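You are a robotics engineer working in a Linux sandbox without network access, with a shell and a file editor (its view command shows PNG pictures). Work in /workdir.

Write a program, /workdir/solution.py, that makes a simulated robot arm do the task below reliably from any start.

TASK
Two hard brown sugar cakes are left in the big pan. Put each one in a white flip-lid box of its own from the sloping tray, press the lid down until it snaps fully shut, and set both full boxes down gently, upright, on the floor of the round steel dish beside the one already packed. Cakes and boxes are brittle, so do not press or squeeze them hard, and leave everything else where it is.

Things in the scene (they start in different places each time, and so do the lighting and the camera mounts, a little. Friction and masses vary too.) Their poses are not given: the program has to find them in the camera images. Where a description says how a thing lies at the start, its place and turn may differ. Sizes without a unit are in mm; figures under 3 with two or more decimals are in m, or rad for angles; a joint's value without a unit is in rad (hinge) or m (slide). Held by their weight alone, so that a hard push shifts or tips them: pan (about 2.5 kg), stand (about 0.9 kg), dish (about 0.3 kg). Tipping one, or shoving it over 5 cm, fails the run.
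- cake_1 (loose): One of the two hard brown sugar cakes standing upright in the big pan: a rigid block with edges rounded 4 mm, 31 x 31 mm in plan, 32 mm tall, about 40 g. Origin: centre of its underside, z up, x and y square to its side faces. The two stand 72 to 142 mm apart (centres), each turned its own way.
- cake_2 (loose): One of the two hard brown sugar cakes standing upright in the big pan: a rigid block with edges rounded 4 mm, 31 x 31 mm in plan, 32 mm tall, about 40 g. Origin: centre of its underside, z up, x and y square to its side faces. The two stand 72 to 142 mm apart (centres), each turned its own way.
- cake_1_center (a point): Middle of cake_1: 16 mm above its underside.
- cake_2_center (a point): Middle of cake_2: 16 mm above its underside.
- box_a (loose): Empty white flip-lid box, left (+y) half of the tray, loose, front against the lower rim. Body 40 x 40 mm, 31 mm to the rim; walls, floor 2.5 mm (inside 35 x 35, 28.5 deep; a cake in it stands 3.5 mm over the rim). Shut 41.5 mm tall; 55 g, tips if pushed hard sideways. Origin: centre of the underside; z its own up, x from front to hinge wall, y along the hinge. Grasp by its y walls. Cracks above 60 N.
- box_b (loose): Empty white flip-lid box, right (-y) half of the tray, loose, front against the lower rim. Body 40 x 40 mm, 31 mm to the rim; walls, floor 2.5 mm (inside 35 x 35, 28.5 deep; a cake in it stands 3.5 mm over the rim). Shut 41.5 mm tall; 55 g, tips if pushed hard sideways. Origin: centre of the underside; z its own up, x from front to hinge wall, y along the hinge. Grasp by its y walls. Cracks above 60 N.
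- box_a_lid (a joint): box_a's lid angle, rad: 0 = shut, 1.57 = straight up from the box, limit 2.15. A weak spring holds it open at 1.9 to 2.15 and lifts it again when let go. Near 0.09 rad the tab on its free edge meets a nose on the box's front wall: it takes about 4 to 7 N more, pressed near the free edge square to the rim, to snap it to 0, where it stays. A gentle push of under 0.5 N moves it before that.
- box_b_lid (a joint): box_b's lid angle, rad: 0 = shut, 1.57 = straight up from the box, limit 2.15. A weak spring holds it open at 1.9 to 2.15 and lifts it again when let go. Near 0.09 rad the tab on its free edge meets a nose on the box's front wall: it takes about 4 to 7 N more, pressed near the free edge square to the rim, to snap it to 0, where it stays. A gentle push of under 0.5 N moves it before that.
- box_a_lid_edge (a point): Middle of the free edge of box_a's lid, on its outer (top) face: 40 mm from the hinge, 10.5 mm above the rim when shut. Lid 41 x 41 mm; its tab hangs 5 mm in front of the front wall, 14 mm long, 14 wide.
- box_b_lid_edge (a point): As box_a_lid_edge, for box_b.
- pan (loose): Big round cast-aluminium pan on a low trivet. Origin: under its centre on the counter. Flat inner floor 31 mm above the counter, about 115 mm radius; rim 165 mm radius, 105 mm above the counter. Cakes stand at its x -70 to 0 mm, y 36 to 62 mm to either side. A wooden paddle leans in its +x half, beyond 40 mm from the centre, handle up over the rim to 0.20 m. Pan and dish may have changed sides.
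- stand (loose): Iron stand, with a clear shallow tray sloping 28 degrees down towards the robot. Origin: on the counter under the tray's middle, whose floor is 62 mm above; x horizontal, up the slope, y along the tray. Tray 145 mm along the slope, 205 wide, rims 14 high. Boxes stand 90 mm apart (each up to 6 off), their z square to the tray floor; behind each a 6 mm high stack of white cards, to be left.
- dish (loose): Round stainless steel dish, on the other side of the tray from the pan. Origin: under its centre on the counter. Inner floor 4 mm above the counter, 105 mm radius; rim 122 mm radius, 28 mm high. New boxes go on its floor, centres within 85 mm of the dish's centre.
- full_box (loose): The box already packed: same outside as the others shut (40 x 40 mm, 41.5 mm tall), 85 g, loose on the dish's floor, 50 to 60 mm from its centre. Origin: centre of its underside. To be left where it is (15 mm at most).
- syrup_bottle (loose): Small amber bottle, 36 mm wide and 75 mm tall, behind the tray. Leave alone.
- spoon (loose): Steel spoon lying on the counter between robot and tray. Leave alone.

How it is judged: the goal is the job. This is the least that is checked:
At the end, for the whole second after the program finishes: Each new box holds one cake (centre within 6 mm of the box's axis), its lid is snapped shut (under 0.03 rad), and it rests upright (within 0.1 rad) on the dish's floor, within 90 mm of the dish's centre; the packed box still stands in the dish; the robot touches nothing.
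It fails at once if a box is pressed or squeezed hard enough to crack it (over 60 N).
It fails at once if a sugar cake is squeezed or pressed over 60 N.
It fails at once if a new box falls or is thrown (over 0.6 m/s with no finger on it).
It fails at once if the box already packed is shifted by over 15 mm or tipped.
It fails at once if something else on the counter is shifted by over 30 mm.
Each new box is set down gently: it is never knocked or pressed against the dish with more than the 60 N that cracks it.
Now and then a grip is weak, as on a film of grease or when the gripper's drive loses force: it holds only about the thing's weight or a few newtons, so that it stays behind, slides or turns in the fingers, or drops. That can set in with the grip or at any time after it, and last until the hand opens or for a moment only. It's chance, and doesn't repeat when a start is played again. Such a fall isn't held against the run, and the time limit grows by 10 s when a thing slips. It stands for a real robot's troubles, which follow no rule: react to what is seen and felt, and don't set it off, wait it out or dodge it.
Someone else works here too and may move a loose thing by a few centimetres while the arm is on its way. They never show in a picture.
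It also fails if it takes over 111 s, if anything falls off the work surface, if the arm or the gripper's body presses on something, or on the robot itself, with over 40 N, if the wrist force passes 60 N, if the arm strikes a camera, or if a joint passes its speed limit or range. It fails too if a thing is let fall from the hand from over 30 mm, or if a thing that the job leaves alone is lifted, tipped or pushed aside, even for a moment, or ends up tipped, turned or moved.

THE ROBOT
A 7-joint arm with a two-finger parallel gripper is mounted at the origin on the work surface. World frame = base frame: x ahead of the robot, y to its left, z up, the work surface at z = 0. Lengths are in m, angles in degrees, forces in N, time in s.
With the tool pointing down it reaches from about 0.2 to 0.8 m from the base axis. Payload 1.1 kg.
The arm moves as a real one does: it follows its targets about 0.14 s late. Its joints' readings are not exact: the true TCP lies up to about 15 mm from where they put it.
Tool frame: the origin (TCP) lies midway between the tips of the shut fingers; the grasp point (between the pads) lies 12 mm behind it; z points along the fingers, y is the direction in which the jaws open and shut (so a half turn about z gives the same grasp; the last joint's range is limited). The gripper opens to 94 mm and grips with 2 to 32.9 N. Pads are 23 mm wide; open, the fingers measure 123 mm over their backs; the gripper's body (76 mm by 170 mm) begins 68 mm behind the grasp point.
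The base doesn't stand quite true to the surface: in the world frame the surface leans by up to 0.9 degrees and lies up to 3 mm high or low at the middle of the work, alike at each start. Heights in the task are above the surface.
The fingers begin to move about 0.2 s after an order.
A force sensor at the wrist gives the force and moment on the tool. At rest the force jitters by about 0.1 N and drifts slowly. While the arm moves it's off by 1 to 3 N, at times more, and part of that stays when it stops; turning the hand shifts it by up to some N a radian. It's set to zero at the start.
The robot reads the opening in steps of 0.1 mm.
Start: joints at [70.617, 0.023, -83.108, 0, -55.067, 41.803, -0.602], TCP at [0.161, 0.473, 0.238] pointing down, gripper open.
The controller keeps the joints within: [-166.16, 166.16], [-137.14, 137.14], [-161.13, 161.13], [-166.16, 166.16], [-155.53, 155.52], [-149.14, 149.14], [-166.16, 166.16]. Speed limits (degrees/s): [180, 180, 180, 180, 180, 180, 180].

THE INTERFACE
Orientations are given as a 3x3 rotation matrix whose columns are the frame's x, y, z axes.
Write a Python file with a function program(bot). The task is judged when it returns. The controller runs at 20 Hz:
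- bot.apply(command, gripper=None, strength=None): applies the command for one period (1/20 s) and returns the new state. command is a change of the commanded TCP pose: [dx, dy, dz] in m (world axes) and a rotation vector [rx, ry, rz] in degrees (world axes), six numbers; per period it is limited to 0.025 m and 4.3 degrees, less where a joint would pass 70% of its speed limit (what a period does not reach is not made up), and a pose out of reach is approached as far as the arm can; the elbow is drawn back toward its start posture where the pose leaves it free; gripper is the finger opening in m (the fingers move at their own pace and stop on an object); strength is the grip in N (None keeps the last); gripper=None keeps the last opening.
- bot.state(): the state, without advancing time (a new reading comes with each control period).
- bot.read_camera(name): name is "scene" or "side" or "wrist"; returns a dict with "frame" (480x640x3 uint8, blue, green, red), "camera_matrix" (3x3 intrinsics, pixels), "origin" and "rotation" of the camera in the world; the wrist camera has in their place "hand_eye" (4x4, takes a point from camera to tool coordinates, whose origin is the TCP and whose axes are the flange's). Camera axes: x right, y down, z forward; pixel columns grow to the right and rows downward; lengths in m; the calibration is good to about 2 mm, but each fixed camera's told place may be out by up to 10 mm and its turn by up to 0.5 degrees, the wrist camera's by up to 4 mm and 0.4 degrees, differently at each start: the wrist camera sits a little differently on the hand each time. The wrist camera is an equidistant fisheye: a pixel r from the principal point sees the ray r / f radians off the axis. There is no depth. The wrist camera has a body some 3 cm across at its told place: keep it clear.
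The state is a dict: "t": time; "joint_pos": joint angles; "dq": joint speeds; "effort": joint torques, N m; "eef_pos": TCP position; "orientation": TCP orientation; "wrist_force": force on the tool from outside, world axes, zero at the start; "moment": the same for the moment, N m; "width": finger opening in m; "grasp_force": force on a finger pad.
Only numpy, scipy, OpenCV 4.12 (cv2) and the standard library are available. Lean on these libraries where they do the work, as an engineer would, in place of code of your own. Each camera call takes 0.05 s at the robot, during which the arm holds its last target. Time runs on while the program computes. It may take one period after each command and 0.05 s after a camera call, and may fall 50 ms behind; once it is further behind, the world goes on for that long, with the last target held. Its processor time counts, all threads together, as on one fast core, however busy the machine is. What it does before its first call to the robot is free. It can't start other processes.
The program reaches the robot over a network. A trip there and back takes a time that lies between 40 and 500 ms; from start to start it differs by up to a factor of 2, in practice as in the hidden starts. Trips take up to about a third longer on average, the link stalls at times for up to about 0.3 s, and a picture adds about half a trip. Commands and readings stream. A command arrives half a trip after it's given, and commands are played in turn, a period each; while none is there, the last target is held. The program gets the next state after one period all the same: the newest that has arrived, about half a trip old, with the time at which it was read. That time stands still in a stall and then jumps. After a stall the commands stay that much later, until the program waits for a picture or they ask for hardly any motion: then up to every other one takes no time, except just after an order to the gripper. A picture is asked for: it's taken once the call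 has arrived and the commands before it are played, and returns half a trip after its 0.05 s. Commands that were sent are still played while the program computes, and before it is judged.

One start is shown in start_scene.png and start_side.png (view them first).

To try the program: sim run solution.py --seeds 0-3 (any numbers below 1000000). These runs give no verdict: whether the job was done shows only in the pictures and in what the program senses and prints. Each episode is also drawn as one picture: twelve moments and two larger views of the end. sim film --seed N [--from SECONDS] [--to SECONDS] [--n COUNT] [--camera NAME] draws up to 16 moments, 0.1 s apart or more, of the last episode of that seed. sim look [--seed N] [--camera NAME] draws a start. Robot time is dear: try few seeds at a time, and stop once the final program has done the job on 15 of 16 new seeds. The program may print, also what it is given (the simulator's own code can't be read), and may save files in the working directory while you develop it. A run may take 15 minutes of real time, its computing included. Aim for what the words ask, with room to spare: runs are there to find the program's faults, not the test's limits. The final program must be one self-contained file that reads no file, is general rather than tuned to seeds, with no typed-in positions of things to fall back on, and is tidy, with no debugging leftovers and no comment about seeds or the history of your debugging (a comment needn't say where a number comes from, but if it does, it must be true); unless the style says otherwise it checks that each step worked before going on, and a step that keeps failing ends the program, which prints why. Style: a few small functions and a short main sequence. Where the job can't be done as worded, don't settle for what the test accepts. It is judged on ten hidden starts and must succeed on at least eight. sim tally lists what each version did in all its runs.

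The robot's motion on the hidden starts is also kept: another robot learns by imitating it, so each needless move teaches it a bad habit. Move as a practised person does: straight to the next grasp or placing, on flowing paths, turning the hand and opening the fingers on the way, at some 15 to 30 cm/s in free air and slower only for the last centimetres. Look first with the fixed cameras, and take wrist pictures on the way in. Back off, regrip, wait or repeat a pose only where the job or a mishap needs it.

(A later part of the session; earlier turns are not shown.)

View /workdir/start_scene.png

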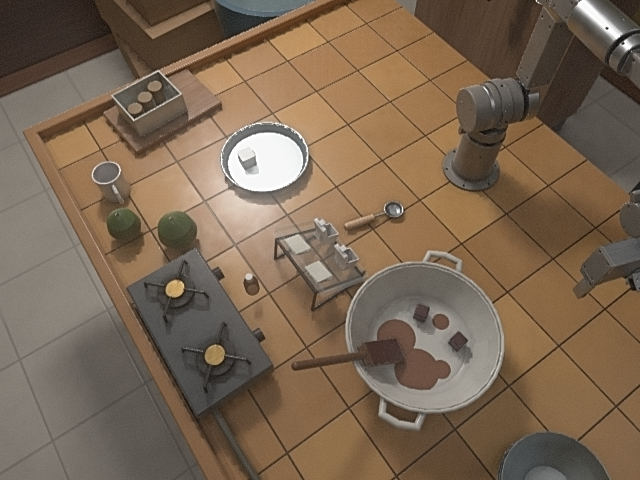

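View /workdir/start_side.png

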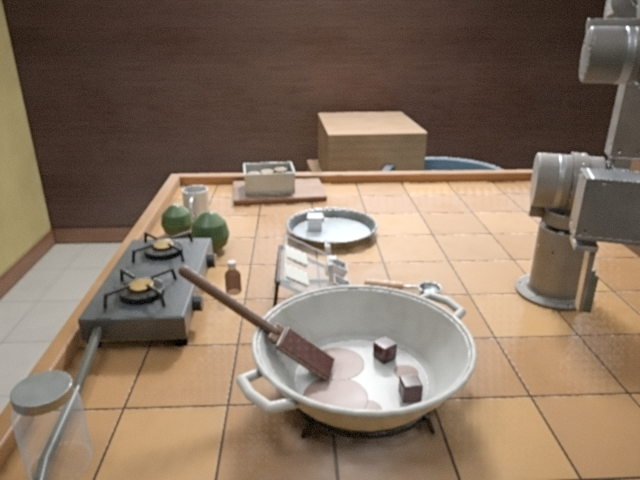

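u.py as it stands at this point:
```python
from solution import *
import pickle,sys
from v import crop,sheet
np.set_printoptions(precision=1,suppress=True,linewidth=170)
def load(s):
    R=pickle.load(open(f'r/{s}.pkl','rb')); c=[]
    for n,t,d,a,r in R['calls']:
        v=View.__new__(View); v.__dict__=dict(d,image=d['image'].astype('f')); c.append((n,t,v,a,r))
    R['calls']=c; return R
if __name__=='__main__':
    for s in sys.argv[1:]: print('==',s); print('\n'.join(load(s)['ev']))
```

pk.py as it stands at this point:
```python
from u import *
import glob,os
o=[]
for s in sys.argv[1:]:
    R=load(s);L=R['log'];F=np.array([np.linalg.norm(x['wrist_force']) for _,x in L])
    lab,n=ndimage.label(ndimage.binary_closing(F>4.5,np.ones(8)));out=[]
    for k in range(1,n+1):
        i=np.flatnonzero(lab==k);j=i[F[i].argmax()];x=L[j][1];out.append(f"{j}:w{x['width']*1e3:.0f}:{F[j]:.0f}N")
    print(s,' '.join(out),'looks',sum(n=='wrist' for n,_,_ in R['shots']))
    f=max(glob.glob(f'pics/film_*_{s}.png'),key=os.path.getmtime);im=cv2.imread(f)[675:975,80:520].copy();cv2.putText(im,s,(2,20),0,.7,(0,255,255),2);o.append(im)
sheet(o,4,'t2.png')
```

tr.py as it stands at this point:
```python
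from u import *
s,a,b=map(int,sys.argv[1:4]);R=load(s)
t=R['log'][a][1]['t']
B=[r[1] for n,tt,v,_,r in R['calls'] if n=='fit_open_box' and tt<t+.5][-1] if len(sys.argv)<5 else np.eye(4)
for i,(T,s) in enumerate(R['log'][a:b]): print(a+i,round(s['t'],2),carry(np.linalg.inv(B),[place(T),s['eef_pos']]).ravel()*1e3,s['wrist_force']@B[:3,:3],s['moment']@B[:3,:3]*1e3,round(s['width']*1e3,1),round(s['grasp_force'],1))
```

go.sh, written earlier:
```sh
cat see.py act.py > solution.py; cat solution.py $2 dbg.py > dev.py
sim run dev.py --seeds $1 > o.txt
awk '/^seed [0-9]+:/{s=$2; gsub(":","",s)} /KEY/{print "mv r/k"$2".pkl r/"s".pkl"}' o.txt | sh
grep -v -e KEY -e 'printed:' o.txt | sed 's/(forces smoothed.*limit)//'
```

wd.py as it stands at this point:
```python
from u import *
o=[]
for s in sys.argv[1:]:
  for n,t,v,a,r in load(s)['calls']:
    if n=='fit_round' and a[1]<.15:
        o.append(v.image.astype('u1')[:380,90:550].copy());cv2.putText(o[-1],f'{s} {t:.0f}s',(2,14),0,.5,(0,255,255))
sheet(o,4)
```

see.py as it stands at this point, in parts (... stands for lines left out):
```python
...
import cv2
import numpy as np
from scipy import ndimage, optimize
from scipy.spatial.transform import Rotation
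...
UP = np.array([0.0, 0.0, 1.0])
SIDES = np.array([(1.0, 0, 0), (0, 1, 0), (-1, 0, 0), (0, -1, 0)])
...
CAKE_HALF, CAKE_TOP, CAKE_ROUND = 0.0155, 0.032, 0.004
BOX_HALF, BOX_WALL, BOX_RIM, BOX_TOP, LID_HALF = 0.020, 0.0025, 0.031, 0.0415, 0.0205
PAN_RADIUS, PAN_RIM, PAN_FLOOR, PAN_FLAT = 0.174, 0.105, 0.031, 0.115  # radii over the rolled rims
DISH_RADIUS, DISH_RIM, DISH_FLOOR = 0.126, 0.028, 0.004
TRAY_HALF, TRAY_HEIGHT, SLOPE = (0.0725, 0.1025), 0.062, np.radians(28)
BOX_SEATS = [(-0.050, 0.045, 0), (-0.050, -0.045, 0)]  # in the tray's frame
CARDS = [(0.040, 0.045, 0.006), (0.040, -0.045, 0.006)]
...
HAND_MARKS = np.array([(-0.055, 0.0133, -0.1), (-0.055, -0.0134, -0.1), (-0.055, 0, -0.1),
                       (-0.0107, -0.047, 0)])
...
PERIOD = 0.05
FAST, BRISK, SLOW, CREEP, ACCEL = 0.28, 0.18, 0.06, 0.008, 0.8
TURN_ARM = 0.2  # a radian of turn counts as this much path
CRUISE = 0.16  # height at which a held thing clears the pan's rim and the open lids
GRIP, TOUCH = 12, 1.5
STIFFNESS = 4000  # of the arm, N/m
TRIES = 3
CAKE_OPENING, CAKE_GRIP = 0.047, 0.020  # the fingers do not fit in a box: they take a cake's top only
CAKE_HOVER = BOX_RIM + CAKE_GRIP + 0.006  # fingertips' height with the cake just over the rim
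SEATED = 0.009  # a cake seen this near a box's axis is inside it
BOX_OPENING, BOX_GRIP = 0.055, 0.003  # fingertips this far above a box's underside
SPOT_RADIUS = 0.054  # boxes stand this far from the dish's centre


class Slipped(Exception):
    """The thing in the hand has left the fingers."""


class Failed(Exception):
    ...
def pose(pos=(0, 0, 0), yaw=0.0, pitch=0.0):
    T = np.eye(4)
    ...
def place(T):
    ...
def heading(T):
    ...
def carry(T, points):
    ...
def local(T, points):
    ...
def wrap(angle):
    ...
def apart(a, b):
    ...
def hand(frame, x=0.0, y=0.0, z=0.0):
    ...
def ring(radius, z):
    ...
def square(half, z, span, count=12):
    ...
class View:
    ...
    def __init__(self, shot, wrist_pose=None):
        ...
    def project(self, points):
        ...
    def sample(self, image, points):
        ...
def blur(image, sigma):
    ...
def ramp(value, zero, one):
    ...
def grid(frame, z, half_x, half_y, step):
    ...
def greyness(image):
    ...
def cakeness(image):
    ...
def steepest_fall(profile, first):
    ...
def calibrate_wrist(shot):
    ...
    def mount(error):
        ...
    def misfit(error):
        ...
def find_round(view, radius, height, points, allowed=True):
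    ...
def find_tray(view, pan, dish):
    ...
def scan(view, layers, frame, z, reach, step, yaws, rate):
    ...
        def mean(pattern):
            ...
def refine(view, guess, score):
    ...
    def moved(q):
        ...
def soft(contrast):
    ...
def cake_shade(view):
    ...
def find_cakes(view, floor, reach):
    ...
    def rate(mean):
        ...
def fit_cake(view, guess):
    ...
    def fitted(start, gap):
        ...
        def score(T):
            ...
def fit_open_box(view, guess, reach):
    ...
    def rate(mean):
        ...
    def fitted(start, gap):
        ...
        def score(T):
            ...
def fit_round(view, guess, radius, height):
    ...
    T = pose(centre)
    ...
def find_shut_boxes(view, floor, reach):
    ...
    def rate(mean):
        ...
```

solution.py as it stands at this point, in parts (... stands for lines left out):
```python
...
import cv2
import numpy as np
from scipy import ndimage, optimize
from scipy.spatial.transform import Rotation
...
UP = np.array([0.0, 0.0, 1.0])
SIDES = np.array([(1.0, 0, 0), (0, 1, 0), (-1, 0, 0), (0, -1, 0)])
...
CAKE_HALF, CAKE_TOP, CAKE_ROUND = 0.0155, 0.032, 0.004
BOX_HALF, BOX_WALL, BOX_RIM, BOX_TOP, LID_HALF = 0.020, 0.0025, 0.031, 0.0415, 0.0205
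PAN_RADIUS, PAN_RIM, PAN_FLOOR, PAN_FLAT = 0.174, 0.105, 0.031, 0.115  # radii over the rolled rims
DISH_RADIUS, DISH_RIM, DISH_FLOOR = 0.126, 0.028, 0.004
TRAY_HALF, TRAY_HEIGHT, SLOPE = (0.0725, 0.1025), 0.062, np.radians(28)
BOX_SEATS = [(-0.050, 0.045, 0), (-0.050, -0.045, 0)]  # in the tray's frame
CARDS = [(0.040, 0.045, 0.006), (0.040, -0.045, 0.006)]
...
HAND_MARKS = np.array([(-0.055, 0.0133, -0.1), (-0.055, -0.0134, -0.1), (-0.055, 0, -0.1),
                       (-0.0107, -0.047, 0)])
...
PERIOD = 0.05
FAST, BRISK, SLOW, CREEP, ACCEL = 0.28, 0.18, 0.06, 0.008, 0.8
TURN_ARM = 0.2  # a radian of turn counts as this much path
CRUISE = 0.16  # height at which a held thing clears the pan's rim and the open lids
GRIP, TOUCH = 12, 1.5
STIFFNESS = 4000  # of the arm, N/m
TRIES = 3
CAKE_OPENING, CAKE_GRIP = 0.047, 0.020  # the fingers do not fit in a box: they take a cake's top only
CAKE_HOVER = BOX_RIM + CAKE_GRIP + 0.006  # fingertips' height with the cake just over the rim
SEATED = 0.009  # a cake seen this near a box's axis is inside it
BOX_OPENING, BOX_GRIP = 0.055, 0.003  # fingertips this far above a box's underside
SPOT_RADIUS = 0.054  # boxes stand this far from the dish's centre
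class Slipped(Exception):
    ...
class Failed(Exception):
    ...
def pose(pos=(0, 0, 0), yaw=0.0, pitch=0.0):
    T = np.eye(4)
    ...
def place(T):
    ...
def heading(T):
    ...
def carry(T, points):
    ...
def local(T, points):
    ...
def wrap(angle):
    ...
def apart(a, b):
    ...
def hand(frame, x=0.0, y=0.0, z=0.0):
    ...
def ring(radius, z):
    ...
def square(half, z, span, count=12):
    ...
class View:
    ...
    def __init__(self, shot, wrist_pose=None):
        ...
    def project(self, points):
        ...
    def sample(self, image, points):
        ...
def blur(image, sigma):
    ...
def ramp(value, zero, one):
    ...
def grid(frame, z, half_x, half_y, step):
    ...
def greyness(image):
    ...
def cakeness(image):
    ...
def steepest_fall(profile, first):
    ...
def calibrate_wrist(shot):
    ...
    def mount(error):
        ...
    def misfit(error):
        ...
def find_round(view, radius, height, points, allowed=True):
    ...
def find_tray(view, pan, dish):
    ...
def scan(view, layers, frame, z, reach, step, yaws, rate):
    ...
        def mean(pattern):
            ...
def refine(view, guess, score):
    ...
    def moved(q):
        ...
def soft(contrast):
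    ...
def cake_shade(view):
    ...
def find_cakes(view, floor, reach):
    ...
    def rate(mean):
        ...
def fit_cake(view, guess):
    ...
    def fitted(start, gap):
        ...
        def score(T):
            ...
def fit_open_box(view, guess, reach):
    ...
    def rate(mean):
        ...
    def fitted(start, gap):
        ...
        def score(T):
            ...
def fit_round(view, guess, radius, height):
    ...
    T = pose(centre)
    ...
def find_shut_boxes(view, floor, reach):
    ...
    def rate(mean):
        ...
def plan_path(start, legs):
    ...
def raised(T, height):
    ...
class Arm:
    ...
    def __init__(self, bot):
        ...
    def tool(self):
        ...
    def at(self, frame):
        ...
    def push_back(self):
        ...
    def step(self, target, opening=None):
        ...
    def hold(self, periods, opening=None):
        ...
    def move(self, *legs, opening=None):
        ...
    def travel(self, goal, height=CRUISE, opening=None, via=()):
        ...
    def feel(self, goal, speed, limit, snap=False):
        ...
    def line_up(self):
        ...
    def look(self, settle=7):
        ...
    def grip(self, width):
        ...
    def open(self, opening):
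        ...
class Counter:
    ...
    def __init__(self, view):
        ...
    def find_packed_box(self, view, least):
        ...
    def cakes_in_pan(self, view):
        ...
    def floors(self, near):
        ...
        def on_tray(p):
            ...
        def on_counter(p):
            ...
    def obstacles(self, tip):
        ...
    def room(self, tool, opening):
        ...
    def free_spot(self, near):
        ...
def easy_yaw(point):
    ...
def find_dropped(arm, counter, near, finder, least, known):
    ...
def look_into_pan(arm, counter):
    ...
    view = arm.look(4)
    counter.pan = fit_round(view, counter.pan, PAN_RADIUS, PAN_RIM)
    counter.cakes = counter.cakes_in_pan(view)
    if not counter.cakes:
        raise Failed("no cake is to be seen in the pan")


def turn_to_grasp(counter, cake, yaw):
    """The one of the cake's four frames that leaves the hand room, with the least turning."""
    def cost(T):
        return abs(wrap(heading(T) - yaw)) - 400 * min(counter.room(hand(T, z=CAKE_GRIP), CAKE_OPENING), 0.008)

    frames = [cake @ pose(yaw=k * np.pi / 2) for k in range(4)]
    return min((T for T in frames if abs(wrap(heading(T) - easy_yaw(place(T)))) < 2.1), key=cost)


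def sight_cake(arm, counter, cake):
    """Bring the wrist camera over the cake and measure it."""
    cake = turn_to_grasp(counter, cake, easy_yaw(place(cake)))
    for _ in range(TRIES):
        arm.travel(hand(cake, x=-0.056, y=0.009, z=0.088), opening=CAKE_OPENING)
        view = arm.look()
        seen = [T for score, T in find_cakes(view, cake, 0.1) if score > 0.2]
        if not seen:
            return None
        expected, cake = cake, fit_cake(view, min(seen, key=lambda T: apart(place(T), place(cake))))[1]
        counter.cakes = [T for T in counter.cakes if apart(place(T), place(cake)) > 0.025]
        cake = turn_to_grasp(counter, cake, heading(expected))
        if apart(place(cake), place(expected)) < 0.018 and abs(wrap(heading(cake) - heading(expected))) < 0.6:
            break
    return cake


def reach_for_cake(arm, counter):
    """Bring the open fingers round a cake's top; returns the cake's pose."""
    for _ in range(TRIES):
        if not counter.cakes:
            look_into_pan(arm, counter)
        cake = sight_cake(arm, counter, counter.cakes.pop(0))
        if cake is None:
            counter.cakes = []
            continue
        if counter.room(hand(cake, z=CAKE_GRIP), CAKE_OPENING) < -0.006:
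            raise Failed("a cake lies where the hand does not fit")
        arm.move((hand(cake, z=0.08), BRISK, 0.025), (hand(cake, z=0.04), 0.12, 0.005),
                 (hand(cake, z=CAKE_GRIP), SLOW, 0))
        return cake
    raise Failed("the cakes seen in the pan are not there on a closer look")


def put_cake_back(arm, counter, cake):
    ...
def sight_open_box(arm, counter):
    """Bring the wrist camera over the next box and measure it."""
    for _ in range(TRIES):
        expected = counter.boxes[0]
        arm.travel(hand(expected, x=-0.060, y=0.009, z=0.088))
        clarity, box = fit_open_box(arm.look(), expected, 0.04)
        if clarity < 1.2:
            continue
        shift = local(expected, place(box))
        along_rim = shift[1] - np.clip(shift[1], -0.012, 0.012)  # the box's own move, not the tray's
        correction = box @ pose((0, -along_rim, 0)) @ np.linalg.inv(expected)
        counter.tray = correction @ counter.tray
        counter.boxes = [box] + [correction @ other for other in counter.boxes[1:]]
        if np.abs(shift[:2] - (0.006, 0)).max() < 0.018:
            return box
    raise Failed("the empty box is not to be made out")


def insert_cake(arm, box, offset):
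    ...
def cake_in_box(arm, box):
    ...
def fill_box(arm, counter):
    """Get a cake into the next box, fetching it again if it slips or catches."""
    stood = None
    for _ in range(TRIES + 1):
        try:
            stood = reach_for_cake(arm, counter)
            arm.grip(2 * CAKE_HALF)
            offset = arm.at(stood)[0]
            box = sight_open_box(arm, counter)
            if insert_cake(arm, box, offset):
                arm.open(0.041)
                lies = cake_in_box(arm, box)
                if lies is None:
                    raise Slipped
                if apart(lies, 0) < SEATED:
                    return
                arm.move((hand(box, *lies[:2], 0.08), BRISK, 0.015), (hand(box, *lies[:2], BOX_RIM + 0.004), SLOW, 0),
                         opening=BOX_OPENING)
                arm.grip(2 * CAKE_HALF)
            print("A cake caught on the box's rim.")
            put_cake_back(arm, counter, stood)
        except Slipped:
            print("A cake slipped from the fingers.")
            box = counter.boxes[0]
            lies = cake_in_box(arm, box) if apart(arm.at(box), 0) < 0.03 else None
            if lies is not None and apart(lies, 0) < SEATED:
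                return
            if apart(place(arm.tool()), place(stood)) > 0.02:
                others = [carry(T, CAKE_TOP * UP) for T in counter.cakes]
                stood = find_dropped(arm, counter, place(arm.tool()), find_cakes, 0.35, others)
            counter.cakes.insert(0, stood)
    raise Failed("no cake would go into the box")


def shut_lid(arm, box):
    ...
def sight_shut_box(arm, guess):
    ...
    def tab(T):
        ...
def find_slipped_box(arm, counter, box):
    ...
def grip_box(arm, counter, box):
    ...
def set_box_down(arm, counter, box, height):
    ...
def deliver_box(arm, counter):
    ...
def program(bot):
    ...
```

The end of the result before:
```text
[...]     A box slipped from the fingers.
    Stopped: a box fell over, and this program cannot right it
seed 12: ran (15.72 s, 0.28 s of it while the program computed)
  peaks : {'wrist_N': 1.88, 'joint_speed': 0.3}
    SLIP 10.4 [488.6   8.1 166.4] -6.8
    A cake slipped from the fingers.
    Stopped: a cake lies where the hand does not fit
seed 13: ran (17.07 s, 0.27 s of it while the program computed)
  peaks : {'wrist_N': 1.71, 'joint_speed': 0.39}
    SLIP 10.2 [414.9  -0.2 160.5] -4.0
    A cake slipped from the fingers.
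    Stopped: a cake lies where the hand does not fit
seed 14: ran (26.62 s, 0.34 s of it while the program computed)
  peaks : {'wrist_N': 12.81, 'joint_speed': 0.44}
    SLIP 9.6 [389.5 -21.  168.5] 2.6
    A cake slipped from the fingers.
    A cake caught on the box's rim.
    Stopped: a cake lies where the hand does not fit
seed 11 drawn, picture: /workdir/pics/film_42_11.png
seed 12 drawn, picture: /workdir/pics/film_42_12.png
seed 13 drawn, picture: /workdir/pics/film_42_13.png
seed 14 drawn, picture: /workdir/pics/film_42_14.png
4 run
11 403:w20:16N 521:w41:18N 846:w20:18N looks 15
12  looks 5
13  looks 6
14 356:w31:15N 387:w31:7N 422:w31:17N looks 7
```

```bash
cd /workdir; python3 u.py 11 | tail -9 | cut -c1-150; for s in 12 13 14; do python3 u.py $s | tail -n +8 | cut -c1-150; done; cat > sh.py <<'E'
from u import *
o=[]
for a in sys.argv[1:]:
    s,*ks=a.split(':');R=load(s)
    for k in ks:
        n,t,c=R['shots'][int(k)];im=c['frame'][:340].copy();cv2.putText(im,f'{s} {t:.0f}s',(2,14),0,.5,(0,255,255));o.append(im)
sheet(o,3)
E
python3 sh.py 11:-2:-1 12:-2:-1 13:-1 14:4:5:6
```

View /workdir/t.png

```text
46.0 feel[821:844] w=20.1 g=8.0 (True, [463.4 -56.7  80.1] -2.0)
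47.9 grip[869:881] w=40.0 g=12.0 (None, [485.4 -57.2  50.3] -1.9)
50.6 fit_round [ 420.6 -431.1    4. ]
51.3 SLIP [ 401.7 -380.8   90.3] -21.8
52.9 find_shut_boxes ((1.323, [665.1  15.1  40.5] 52.5), (1.308, [723.1 105.1  40.5] 45.0), (1.255, [713.1  81.1  40.5] 7.5))
52.9 find_shut_boxes ((4.574, [ 478.6 -445.1    8. ] 67.5), (3.217, [ 368.6 -377.1    8. ] 30.0), (2.965, [ 382.6 -429.1    8. ] 67.5))
52.9 find_shut_boxes ((3.588, [ 559.8 -189.    88. ] 79.6), (2.629, [653.  -46.1 134.9] 4.7), (2.455, [ 615.8 -100.9  116.1] 18.2))
52.9 find_shut_boxes ((4.521, [ 477.7 -444.8    4.7] 67.5), (3.055, [ 369.7 -376.8    4.7] 22.5), (2.913, [ 383.7 -430.8    4.7] 67.5))
54.9 find_shut_boxes ((3.716, [ 369.6 -378.8    8. ] -60.0), (3.708, [ 379.7 -428.4    8. ] -15.0), (2.577, [ 358.5 -343.6    8. ] -15.0))
10.3 SLIP [488.6   8.1 166.4] -6.8
11.9 find_cakes ((0.137, [ 625.6 -344.7   35.3] 60.0), (0.125, [ 691.6 -562.7   35.3] 60.0), (0.001, [ 565.6 -238.7   35.3] 20.0))
11.9 find_cakes ()
11.9 find_cakes ((0.995, [534.4  22.5  17.9] 72.7), (0.001, [ 568.  -232.4   49.8] 72.7))
11.9 find_cakes ((1.020, [526.6  24.1   2.1] 80.0))
13.8 find_cakes ((1.097, [524.6  24.5   2.1] -0.0))
13.8 fit_cake (2.665, [523.6  23.4   1.8] -10.4)
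10.1 SLIP [414.9  -0.2 160.5] -4.0
11.4 find_cakes ((0.052, [491.7  18.8  40.9] 4.8))
13.3 find_cakes ((0.035, [ 408.5 -350.3   35. ] 60.0), (0.032, [ 414.5 -436.3   35. ] 40.0), (0.032, [ 596.5 -586.3   35. ] 60.0))
13.3 find_cakes ()
13.3 find_cakes ((0.779, [472.4  19.2  21.6] 52.8), (0.009, [ 485.  -256.4   38.5] 13.8), (0.004, [ 528.7 -239.4   61.1] 4.8))
13.3 find_cakes ((0.828, [463.8  19.5   2. ] 60.0))
15.3 find_cakes ((1.143, [460.3  21.5   2. ] 50.0))
15.3 fit_cake (2.603, [462.2  20.1   1.6] 49.7)
9.5 SLIP [389.5 -21.  168.5] 2.6
11.0 find_cakes ((0.250, [ 474.2 -378.    35.1] 50.0), (0.146, [ 514.2 -594.    35.1] 50.0), (0.111, [ 536.2 -348.    35.1] 60.0))
11.0 find_cakes ((0.005, [512. 236.   4.] 60.0))
11.0 find_cakes ((0.601, [436.  -52.2  18.8] 6.0), (0.013, [316.1  41.7 -39.4] 6.0), (0.004, [489.5 198.7  61.1] 23.8))
11.0 find_cakes ((0.622, [429.5 -53.    2.1] -0.0), (0.011, [311.5  25.    2.1] 40.0))
12.7 find_cakes ((0.658, [423.5 -53.    2.1] -0.0))
12.7 fit_cake (2.216, [420.8 -53.2   1.8] 2.9)
14.7 grip[243:255] w=31.2 g=11.9 (None, [421.2 -52.9  22.9] 2.9)
16.7 fit_open_box (2.734, [465.7  47.5  48.6] 1.7)
19.9 feel[341:354] w=31.0 g=12.0 (True, [446.8  47.8  89.2] 1.7)
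21.6 feel[373:388] w=31.0 g=12.0 (True, [444.2  48.7  82.4] 1.9)
23.4 feel[422:424] w=31.0 g=12.0 (True, [421.5 -50.2  64.3] 2.9)
24.9 find_cakes ((0.927, [413.2 -61.6   1.8] 32.9))
24.9 fit_cake (2.549, [411.5 -62.2   1.6] 35.3)
```

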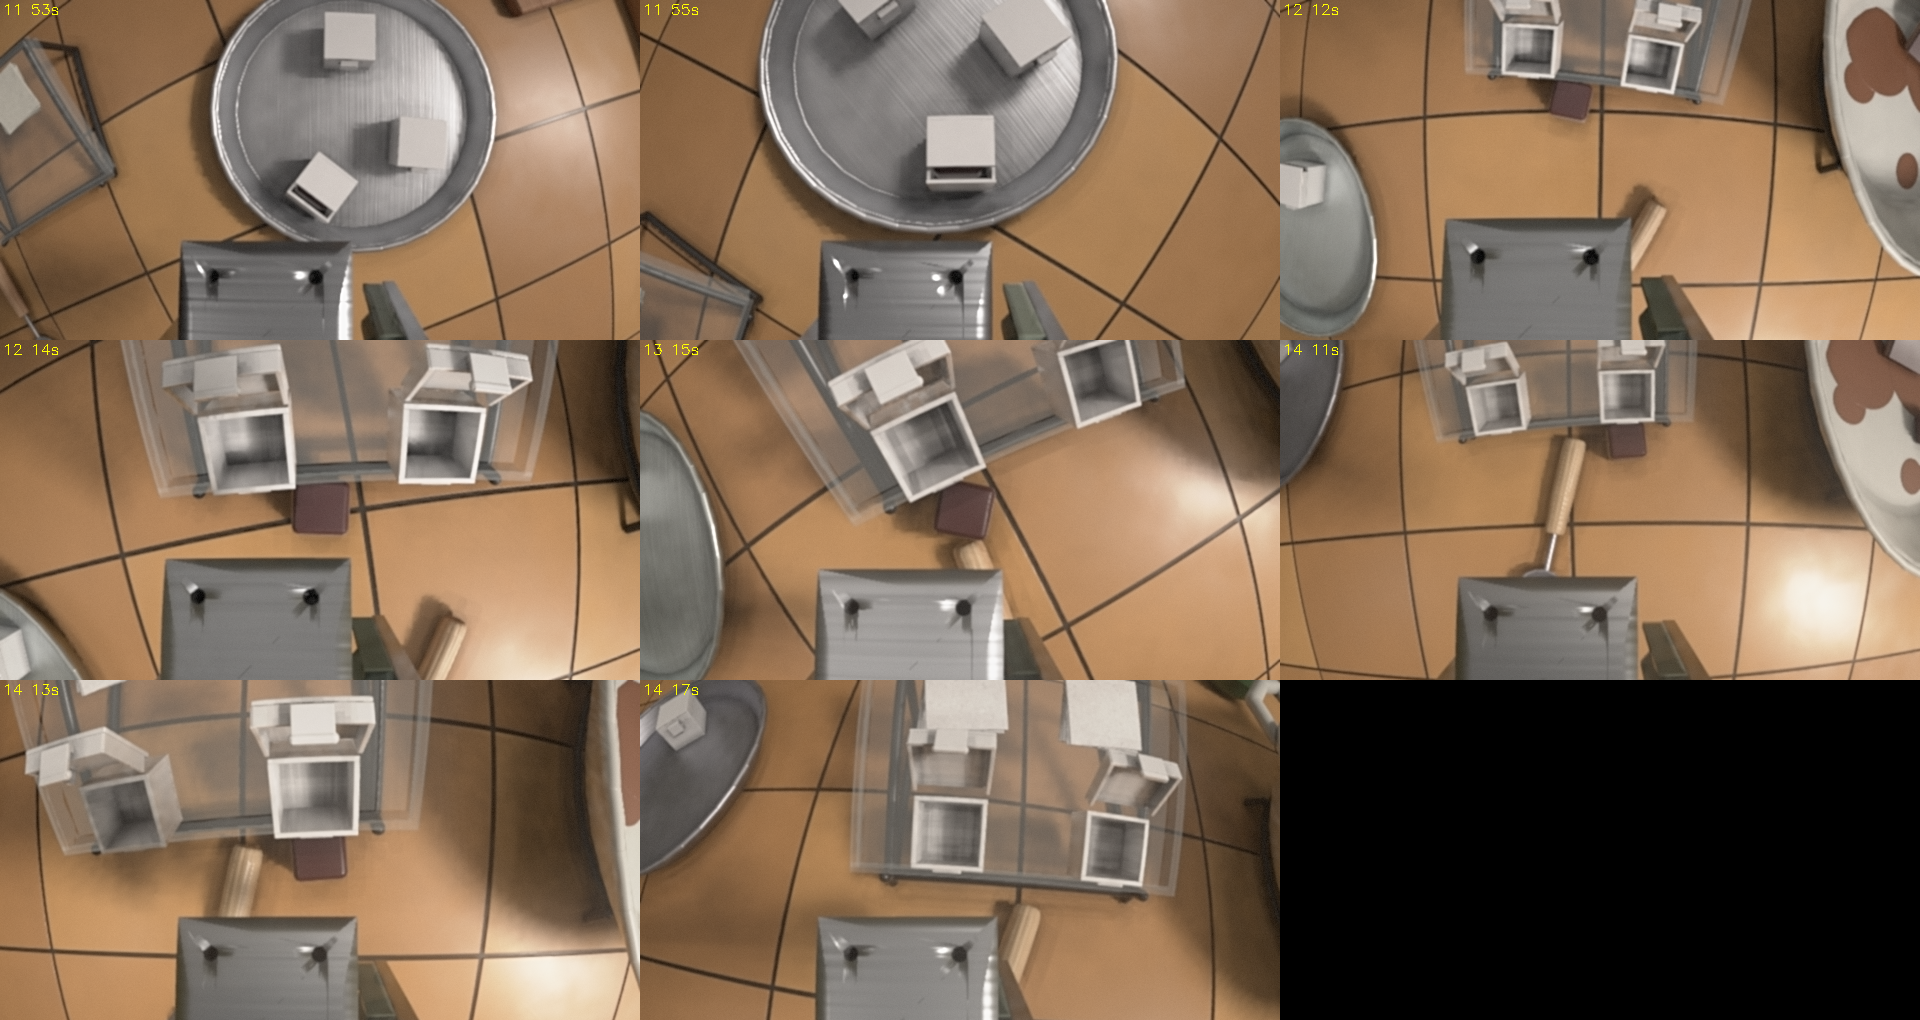

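```bash
cd /workdir; python3 - <<'E'
s=open('act.py').read()
def sub(a,b,new):
    global s
    i=s.index(a);j=s.index(b,i) if b else len(s); s=s[:i]+new+s[j:]
sub("def turn_to_grasp","def sight_cake",'''def grasp_frames(cake):
    """The cake's frame turned by quarters, as far as the wrist can follow."""
    frames = [cake @ pose(yaw=k * np.pi / 2) for k in range(4)]
    return [T for T in frames if abs(wrap(heading(T) - easy_yaw(place(T)))) < 2.1]


def turn_to_grasp(counter, cake, yaw):
    """The cake's frame that leaves the hand room, with the least turning from a yaw."""
    def cost(T):
        room = [counter.room(tool, CAKE_OPENING) for tool in (hand(T, z=CAKE_GRIP), hand(T, *CAKE_SIGHT))]
        return abs(wrap(heading(T) - yaw)) - 400 * np.minimum(room, 0.005).sum()

    return min(grasp_frames(cake), key=cost)


''')
s=s.replace("hand(cake, x=-0.056, y=0.009, z=0.088)","hand(cake, *CAKE_SIGHT)").replace("hand(expected, x=-0.060, y=0.009, z=0.088)","hand(expected, *BOX_SIGHT)")
s=s.replace("def reach_for_cake",'''def pull_clear(arm, counter, cake):
    """Draw a hemmed-in cake into the open with a leaning hand; returns its new pose."""
    lean = pose((-0.002, 0, CAKE_GRIP), pitch=-SLOPE)
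    room, cake = max(((counter.room(hand(T @ lean), CAKE_OPENING), T) for T in grasp_frames(cake)),
                     key=lambda option: option[0])
    if room < -0.003:
        raise Failed("a cake lies where the hand does not fit")
    arm.travel(hand(cake @ lean, z=0.06), height=0.13)
    arm.feel(hand(cake @ lean), 0.04, limit=4)
    arm.grip(2 * CAKE_HALF)
    shift = pose(-0.04 * cake[:3, 0])
    arm.move((pose(0.002 * UP) @ shift @ arm.target, SLOW, 0))
    arm.hold(3)
    arm.open(CAKE_OPENING)
    return shift @ cake


def reach_for_cake''',1)
sub("        if cake is None:\n            counter.cakes = []","    raise Failed(\"the cakes seen",'''        if cake is None:
            counter.cakes = []
        elif counter.room(hand(cake, z=CAKE_GRIP), CAKE_OPENING) < 0.002:
            counter.cakes.insert(0, pull_clear(arm, counter, cake))
        else:
            arm.move((hand(cake, z=0.08), BRISK, 0.025), (hand(cake, z=0.04), 0.12, 0.005),
                     (hand(cake, z=CAKE_GRIP), SLOW, 0))
            return cake
''')
s=s.replace("the cakes seen in the pan are not there on a closer look","no cake can be got at")
s=s.replace("if apart(place(arm.tool()), place(stood)) > 0.02:","if stood is None or apart(place(arm.tool()), place(stood)) > 0.02:")
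s=s.replace('''            lies = cake_in_box(arm, box) if apart(arm.at(box), 0) < 0.03 else None''','''            lies = cake_in_box(arm, box) if np.linalg.norm(arm.at(box)) < 0.09 else None''')
open('act.py','w').write(s)
s=open('see.py').read()
s=s.replace("SPOT_RADIUS =","CAKE_SIGHT, BOX_SIGHT = (-0.056, 0.009, 0.088), (-0.060, 0.009, 0.088)  # these put the camera overhead\nSPOT_RADIUS =")
open('see.py','w').write(s)
E
sed -i 's/PLAN={.*}/PLAN={1:28,4:6,6:2}/' inj.py; sh go.sh 12-14 inj.py; python3 pk.py 12 13 14
```

View /workdir/t2.png

```text
seed 12: ran (51.27 s, 0.39 s of it while the program computed)
  peaks : {'wrist_N': 25.5, 'joint_speed': 0.35}
    SLIP 10.5 [488.9   5.6 166.8] -6.8
    A cake slipped from the fingers.
    A cake caught on the box's rim.
    SLIP 37.7 [488.6  46.3  98.5] -18.3
    A cake slipped from the fingers.
    SLIP 49.7 [480.7  64.3  70.6] -24.2
    A cake slipped from the fingers.
    Stopped: no cake would go into the box
seed 13: ran (74.96 s, 0.27 s of it while the program computed)
  peaks : {'wrist_N': 16.92, 'joint_speed': 0.39}
    SLIP 10.2 [415.1  -1.3 161.2] -3.8
    A cake slipped from the fingers.
    SLIP 34.8 [502.7  17.9 118.3] -5.3
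    A box slipped from the fingers.
    SLIP 51.8 [ 417.3 -391.2  108. ] -15.9
    A cake slipped from the fingers.
seed 14: ran (76.55 s, 0.38 s of it while the program computed)
  peaks : {'wrist_N': 39.1, 'joint_speed': 0.4}
    SLIP 9.6 [390.1 -23.1 168.5] 2.5
    A cake slipped from the fingers.
    SLIP 33.6 [458.5  46.  119.4] 1.7
    A box slipped from the fingers.
    SLIP 50.1 [ 469.9 -390.6  117.3] -0.6
    A cake slipped from the fingers.
    SLIP 53.8 [ 463.  -385.7   75.4] 4.2
    A cake slipped from the fingers.
seed 12 drawn, picture: /workdir/pics/film_45_12.png
seed 13 drawn, picture: /workdir/pics/film_45_13.png
seed 14 drawn, picture: /workdir/pics/film_45_14.png
3 run
12 464:w32:12N 508:w32:26N 584:w32:26N looks 11
13 574:w20:16N 808:w40:10N 1198:w20:18N 1331:w40:11N looks 15
14 272:w47:43N 374:w31:6N 561:w20:19N 600:w40:8N 695:w40:7N 788:w40:9N 1241:w20:20N 1375:w40:9N looks 16
```

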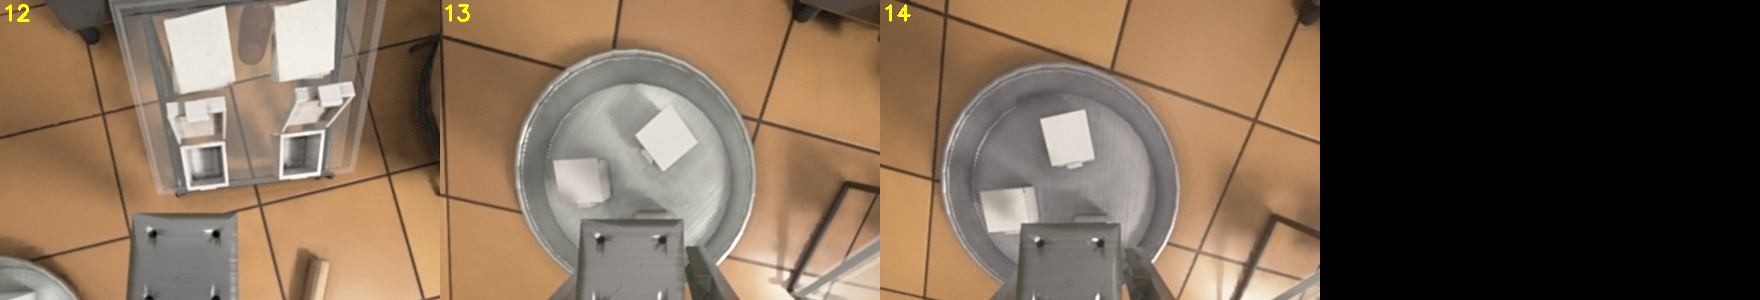

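```bash
cd /workdir; python3 u.py 12 | sed -n 13,26p | cut -c1-120; python3 tr.py 12 452 470|cut -c1-110; python3 tr.py 12 496 512|cut -c1-110; python3 tr.py 12 574 588 w|cut -c1-110; python3 u.py 14 | sed -n 13,21p| cut -c1-120;python3 u.py 14 | grep -A8 '^50.* SLIP'| cut -c1-120; python3 tr.py 14 260 282 w|cut -c1-120; python3 sh.py 12:5:6:7 14:5:6:-6
```

View /workdir/t.png

```text
14.1 find_cakes ((1.160, [522.9  25.6   2.1] 60.0))
14.1 fit_cake (2.625, [521.4  25.1   1.8] 66.0)
17.3 feel[253:291] w=47.0 g=0.0 (False, [514.5  26.9  26.2] -24.0)
18.0 grip[291:305] w=32.0 g=12.0 (None, [519.8  26.4  22.5] -24.0)
20.9 find_cakes ((1.202, [484.9  41.4   1.8] -24.0))
20.9 fit_cake (3.027, [485.3  40.2   1.6] -22.8)
23.1 grip[384:398] w=32.0 g=12.0 (None, [485.7  40.5  22.7] -22.8)
24.5 fit_open_box (2.905, [571.4  51.2  46.7] -6.7)
26.9 feel[452:466] w=32.0 g=11.9 (True, [550.9  54.8  85.9] -6.7)
28.9 feel[491:506] w=32.0 g=12.2 (True, [550.   56.9  86. ] -6.4)
32.6 feel[533:580] w=32.2 g=11.9 (True, [485.9  40.6  19.1] -22.8)
34.5 find_cakes ((1.207, [488.7  43.1   1.6] -22.8))
34.5 fit_cake (3.083, [486.2  41.8   1.3] -22.6)
36.7 grip[640:654] w=31.9 g=12.0 (None, [486.5  42.3  22.5] -22.6)
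452 26.23 [-0.5  0.  55.  -1.3  0.1 57.8] [-0.3  0.2 -0.3] [-17.  316.1   4.7] 32.0 11.9
453 26.26 [-0.5  0.  53.  -1.1  0.1 57.7] [-0.2  0.3 -0.2] [ -8.7 320.7  -3.9] 32.0 11.9
454 26.32 [-0.5  0.  51.  -0.5  0.2 57.7] [-0.3  0.2 -0. ] [-13.2 308.   -0.2] 32.0 11.9
455 26.38 [-0.5  0.  49.  -0.2  0.2 57.8] [-0.5  0.2 -0.2] [ -7.5 319.   -1.2] 32.0 11.9
456 26.43 [-0.5  0.  47.  -0.   0.2 57.8] [-0.3  0.1 -0.4] [-12.8 307.5  -2.7] 32.0 11.9
457 26.48 [-0.5  0.  45.   0.1  0.3 57.8] [-0.4  0.  -0.1] [-12.6 332.4  -0.6] 32.0 11.9
458 26.51 [-0.5  0.  43.   0.3  0.3 57.7] [-0.1  0.2 -0. ] [ -5.1 300.5  -6. ] 32.0 11.9
459 26.57 [-0.5  0.  41.   0.4  0.5 56.2] [-0.2  0.1  0.2] [-13.  305.2   1.1] 32.0 11.9
460 26.62 [-0.5  0.  41.   0.1  0.6 54.5] [0.3 0.1 0.4] [-21.  311.1   2.2] 32.0 11.9
461 26.68 [-0.5  0.  39.  -0.3  0.6 52.4] [-0.   0.6 -0.1] [-17.7 334.5  -1.2] 32.0 11.9
462 26.73 [-0.5  0.  37.  -0.3  0.7 50. ] [-0.1  0.6 -0. ] [-17.3 323.2  -4.7] 32.0 11.9
463 26.77 [-0.5  0.  35.  -0.2  0.8 48.4] [ 0.2  0.5 -0.5] [-19.9 317.2  -9. ] 32.0 11.9
464 26.83 [-0.5  0.  33.  -0.1  1.  46.2] [-1.3  0.2 12. ] [275.7 623.2  17.6] 32.0 12.0
465 26.88 [-0.5  0.  49.2  0.   1.1 44.3] [ 1.  -0.1  0.1] [-51.8 253.8   3.9] 32.0 11.9
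466 26.93 [-0.5  0.  49.9 -0.3  1.1 42.9] [ 0.1 -0.3  0.1] [-27.4 319.9  -0.5] 32.0 11.9
467 26.97 [-0.5  0.  51.9 -0.5  1.1 41.7] [-0.1  0.1 -0.1] [-18.3 316.5  -6.8] 32.0 11.9
468 27.02 [-0.4  0.  54.3 -0.7  1.2 39.9] [ 0.5  0.1 -0. ] [-96.7 274.    8.7] 32.0 11.9
469 27.07 [-0.3  0.  56.3 -0.6  1.3 38.1] [-0.2 -0.  -0.1] [-79.1 304.1  -1. ] 32.0 11.9
496 28.42 [-0.3  0.  45.   0.3  0.3 57.7] [-0.2  0.2 -0.2] [-18.8 314.7   4.5] 32.0 11.9
497 28.48 [-0.3  0.  43.   0.3  0.3 57.7] [-0.2  0.1 -0.2] [-13.6 317.9   1.9] 32.0 11.9
498 28.52 [-0.3  0.  41.   0.2  0.2 57.7] [-0.3  0.3 -0.3] [-12.  323.4   0.1] 32.0 11.9
499 28.57 [-0.3  0.  41.  -0.   0.3 57.3] [-0.4 -0.3  0.3] [-25.1 330.7   9.4] 32.0 11.9
500 28.62 [-0.3  0.  41.  -0.2  0.6 56.1] [-0.3  0.  -0.3] [-29.3 324.1   6. ] 32.0 11.9
501 28.68 [-0.3  0.  41.  -0.   1.4 53.5] [-0.4  0.4 -0.2] [ -6.  303.6   3.5] 32.0 11.9
502 28.73 [-0.3  0.  39.  -0.4  2.  50.9] [-0.3  0.4 -0.6] [ -8.3 310.3   0.3] 32.0 11.9
503 28.77 [-0.3  0.  37.  -1.1  2.5 48.3] [0.8 0.7 0.2] [ -1.9 323.7   4.5] 32.0 11.9
504 28.82 [-0.3  0.  35.  -1.4  2.9 46.1] [-0.2 -3.3 23.1] [-573.2  424.2  -20.2] 32.0 12.1
505 28.87 [-0.3  0.  51.9 -0.9  3.2 45. ] [ 0.4 -2.  24.4] [-338.4  244.7  -23.8] 32.0 12.2
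506 28.91 [-0.3  0.  52.9 -0.2  3.5 44.4] [ 1.1 -2.5 24.2] [-282.5  155.4  -63.2] 32.0 12.1
507 28.98 [-0.3  0.  55.8  0.   3.6 44.1] [ 1.  -2.5 24.6] [-425.5  187.7  -16.8] 32.2 12.1
508 29.02 [-0.3  0.  60.6  0.1  3.7 43.7] [ 1.1 -3.2 25.7] [-515.4  165.   -37.3] 32.2 12.2
509 29.07 [-0.3 -0.  67.4  0.2  3.7 42.9] [ 1.1 -3.8 25.5] [-639.5  168.5  -25.8] 32.2 12.2
510 29.13 [-0.6 -0.2 73.8  0.1  3.9 41.3] [ 1.9 -3.1 25.4] [-559.4  -15.3  -31.4] 32.3 12.2
511 29.16 [-1.4 -0.6 78.5  0.1  3.9 41.4] [ 0.9 -2.7 17.4] [-444.1  128.8  -27. ] 32.3 12.1
574 32.31 [485.3  40.2  15.2 485.4  40.6  22.4] [-0.2  0.2 -0. ] [-9.7  6.4 -3.4] 32.3 11.9
575 32.38 [485.3  40.2  14.2 485.4  40.6  21.1] [-0.3  0.1 -0.7] [-8.9 -4.  -2.1] 32.3 11.9
576 32.42 [485.3  40.2  13.2 485.4  40.6  20.2] [-0.2  0.3 -0.4] [-11.3   3.3  -8.3] 32.3 11.9
577 32.47 [485.3  40.2  12.2 485.4  40.6  19.6] [-0.1  0.  -0.6] [-11.8   2.8  -8.4] 32.3 11.9
578 32.52 [485.3  40.2  11.2 485.4  40.6  19.3] [-1.1  0.7  6.8] [-10.8 211.  -24.3] 32.2 11.9
579 32.58 [485.3  40.2  21.  485.9  40.6  19.1] [-1.7  0.7  8.1] [-95.5 257.7 -20.2] 32.2 11.9
580 32.58 [485.3  40.2  21.  486.   40.6  19.1] [-1.2  0.9  8.7] [-97.  236.  -27.9] 32.2 12.0
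581 32.58 [485.3  40.2  21.  486.   40.6  19.1] [-1.2  0.9  8.7] [-97.  236.  -27.9] 32.2 12.0
582 32.58 [485.3  40.2  21.  486.   40.6  19.1] [-1.2  0.9  8.7] [-97.  236.  -27.9] 32.2 12.0
583 32.77 [485.3  40.2  21.  486.8  40.8  18.3] [-5.4 -0.5 23.5] [-23.7 898.5 -10.8] 31.9 12.0
584 32.8 [485.3  40.2  21.  487.   40.8  18.1] [-5.4 -0.8 24.9] [-145.5  926.5   -4. ] 31.9 12.0
585 32.88 [485.3  40.2  21.  487.6  40.8  17.5] [-5.1 -1.1 23.7] [-113.8  908.2   -5.3] 31.9 12.0
586 32.93 [485.3  40.2  21.  487.7  40.8  17.5] [-4.9 -1.1 24.1] [-173.4  879.2  -16.7] 31.9 12.0
587 32.98 [485.3  40.2  21.  487.7  40.8  17.5] [-4.7 -1.  22.4] [-185.7  829.8  -16.6] 31.9 12.0
12.7 find_cakes ((0.871, [406.1 -35.1   2.1] -0.0))
12.7 fit_cake (2.193, [406.3 -36.1   2.1] 2.0)
15.5 feel[238:270] w=47.0 g=10.2 (True, [403.1 -36.   31.5] 1.8)
16.1 grip[270:282] w=30.8 g=12.0 (None, [398.5 -33.1  33.3] 2.3)
18.9 find_cakes ((0.878, [364.3 -35.6   2.1] 2.0), (0.006, [330.3  21.3   2.1] 2.0))
18.9 fit_cake (2.361, [365.3 -36.6   2.3] -0.4)
20.9 grip[359:371] w=31.0 g=12.0 (None, [366.1 -36.3  23.4] -0.4)
22.3 fit_open_box (2.745, [465.3  47.1  48.4] 1.8)
25.9 feel[449:466] w=31.0 g=12.0 (False, [449.4  46.9  80.4] 1.9)
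50.1 SLIP [ 469.9 -390.6  117.3] -0.6
51.2 find_cakes ((1.045, [ 466.3 -389.7   34.9] -0.5), (0.019, [ 518.3 -390.2   34.9] 79.5), (0.010, [ 552.5 -366.5   34
51.2 fit_cake (2.718, [ 466.2 -388.9   34.1] 4.2)
53.2 grip[968:980] w=31.0 g=12.0 (None, [ 466.6 -388.7   55.2] 4.2)
53.7 SLIP [ 463.  -385.7   75.4] 4.2
54.8 find_cakes ((1.100, [ 461.9 -385.2   34.1] 4.2), (0.049, [ 552.2 -358.6   34.1] 34.2), (0.033, [ 520.6 -393.    34.
54.8 fit_cake (2.697, [ 462.6 -385.6   33.3] 3.2)
56.8 grip[1033:1045] w=31.0 g=12.0 (None, [ 463.  -385.3   54.5] 3.2)
59.5 fit_open_box (2.756, [468.4 -50.2  46.4] 2.7)
260 15.07 [397.7 -36.4  34.4 392.3 -36.3  45.9] [ 0.3 -0.1  0.3] [-22.8 272.3   1.7] 47.0 0.0
261 15.13 [398.7 -36.4  32.6 393.6 -36.2  43.6] [ 0.5 -0.2 -0. ] [-10.  266.9   9.3] 47.0 0.0
262 15.18 [399.6 -36.4  30.9 394.3 -36.2  42.1] [-0.2 -0.3  0.4] [-16.8 268.7   5.2] 47.0 0.0
263 15.23 [400.6 -36.3  29.1 395.4 -36.1  40. ] [-0.6  0.6  0.3] [ -8.6 272.9   1.4] 47.0 0.0
264 15.28 [401.5 -36.3  27.3 396.2 -36.1  38.5] [-0.2  0.4 -0. ] [ -5.9 269.6  -0.1] 47.0 0.0
265 15.32 [402.4 -36.3  25.6 397.  -36.1  37.1] [ 0.5  0.6 -0.5] [-14.5 276.1   4.2] 47.0 0.0
266 15.38 [403.4 -36.2  23.8 398.2 -36.   34.7] [-0.2 -0.  -0. ] [-21.7 271.4 -13.5] 47.0 0.0
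267 15.43 [404.3 -36.2  22.1 399.2 -36.   32.9] [-0.  -0.   0.2] [-15.3 265.6  -2.2] 47.0 0.0
268 15.47 [404.3 -36.2  22.1 400.  -36.   32. ] [-3.5  0.1  9.1] [373.7  76.9 126.4] 47.0 4.5
269 15.53 [398.1 -36.4  33.8 403.1 -36.   31.5] [-4.4 -0.3 21. ] [ 870.7 -409.9  252.3] 47.0 10.2
270 15.57 [398.1 -36.4  33.8 405.7 -36.   31.2] [-8.   0.3 31. ] [1305.3 -794.1  362.7] 47.0 15.0
271 15.63 [398.1 -36.4  33.8 408.6 -36.1  31.1] [-8.3  1.5 33.9] [1496.9 -974.3  424.6] 47.0 16.7
272 15.68 [398.1 -36.4  33.8 410.2 -36.1  31. ] [-13.1   0.6  40.9] [1690.  -748.9  579.2] 47.0 19.9
273 15.73 [398.1 -36.4  33.8 410.2 -36.1  31.2] [ 1.7 -0.3 13.9] [  463.8 -1213.7  -109.7] 47.0 7.3
274 15.78 [398.1 -36.4  33.8 407.3 -34.8  31.9] [1.  0.5 2.4] [  41.5 -114.2  -60.4] 47.0 1.7
275 15.83 [398.1 -36.4  33.8 403.8 -33.3  32.4] [-0.3  0.7  0.7] [ -4.2 200.  -12.2] 47.0 0.3
276 15.87 [398.1 -36.4  33.8 402.3 -32.6  32.6] [-0.1  0.1  0. ] [ -5.9 282.   11.3] 47.0 0.0
277 15.93 [398.1 -36.4  33.8 400.3 -32.4  32.7] [-0.3 -0.  -0.1] [-19.1 279.9   4.9] 43.7 0.0
278 15.97 [398.1 -36.4  33.8 399.6 -32.6  32.8] [-0.1 -0.  -0.2] [-43.7 263.5 -19. ] 37.4 0.0
279 16.02 [398.1 -36.4  33.8 399.1 -32.8  33. ] [-0.1  0.3 -0.2] [ -3.5 281.2   8.1] 30.8 12.0
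280 16.07 [398.1 -36.4  33.8 398.8 -32.8  33.1] [-0.2  0.3 -0.5] [-27.2 305.2   6.3] 30.8 12.0
281 16.13 [398.1 -36.4  33.8 398.5 -33.1  33.3] [-0.2  0.2 -0.4] [ -6.7 313.2  10.3] 30.8 12.0
```

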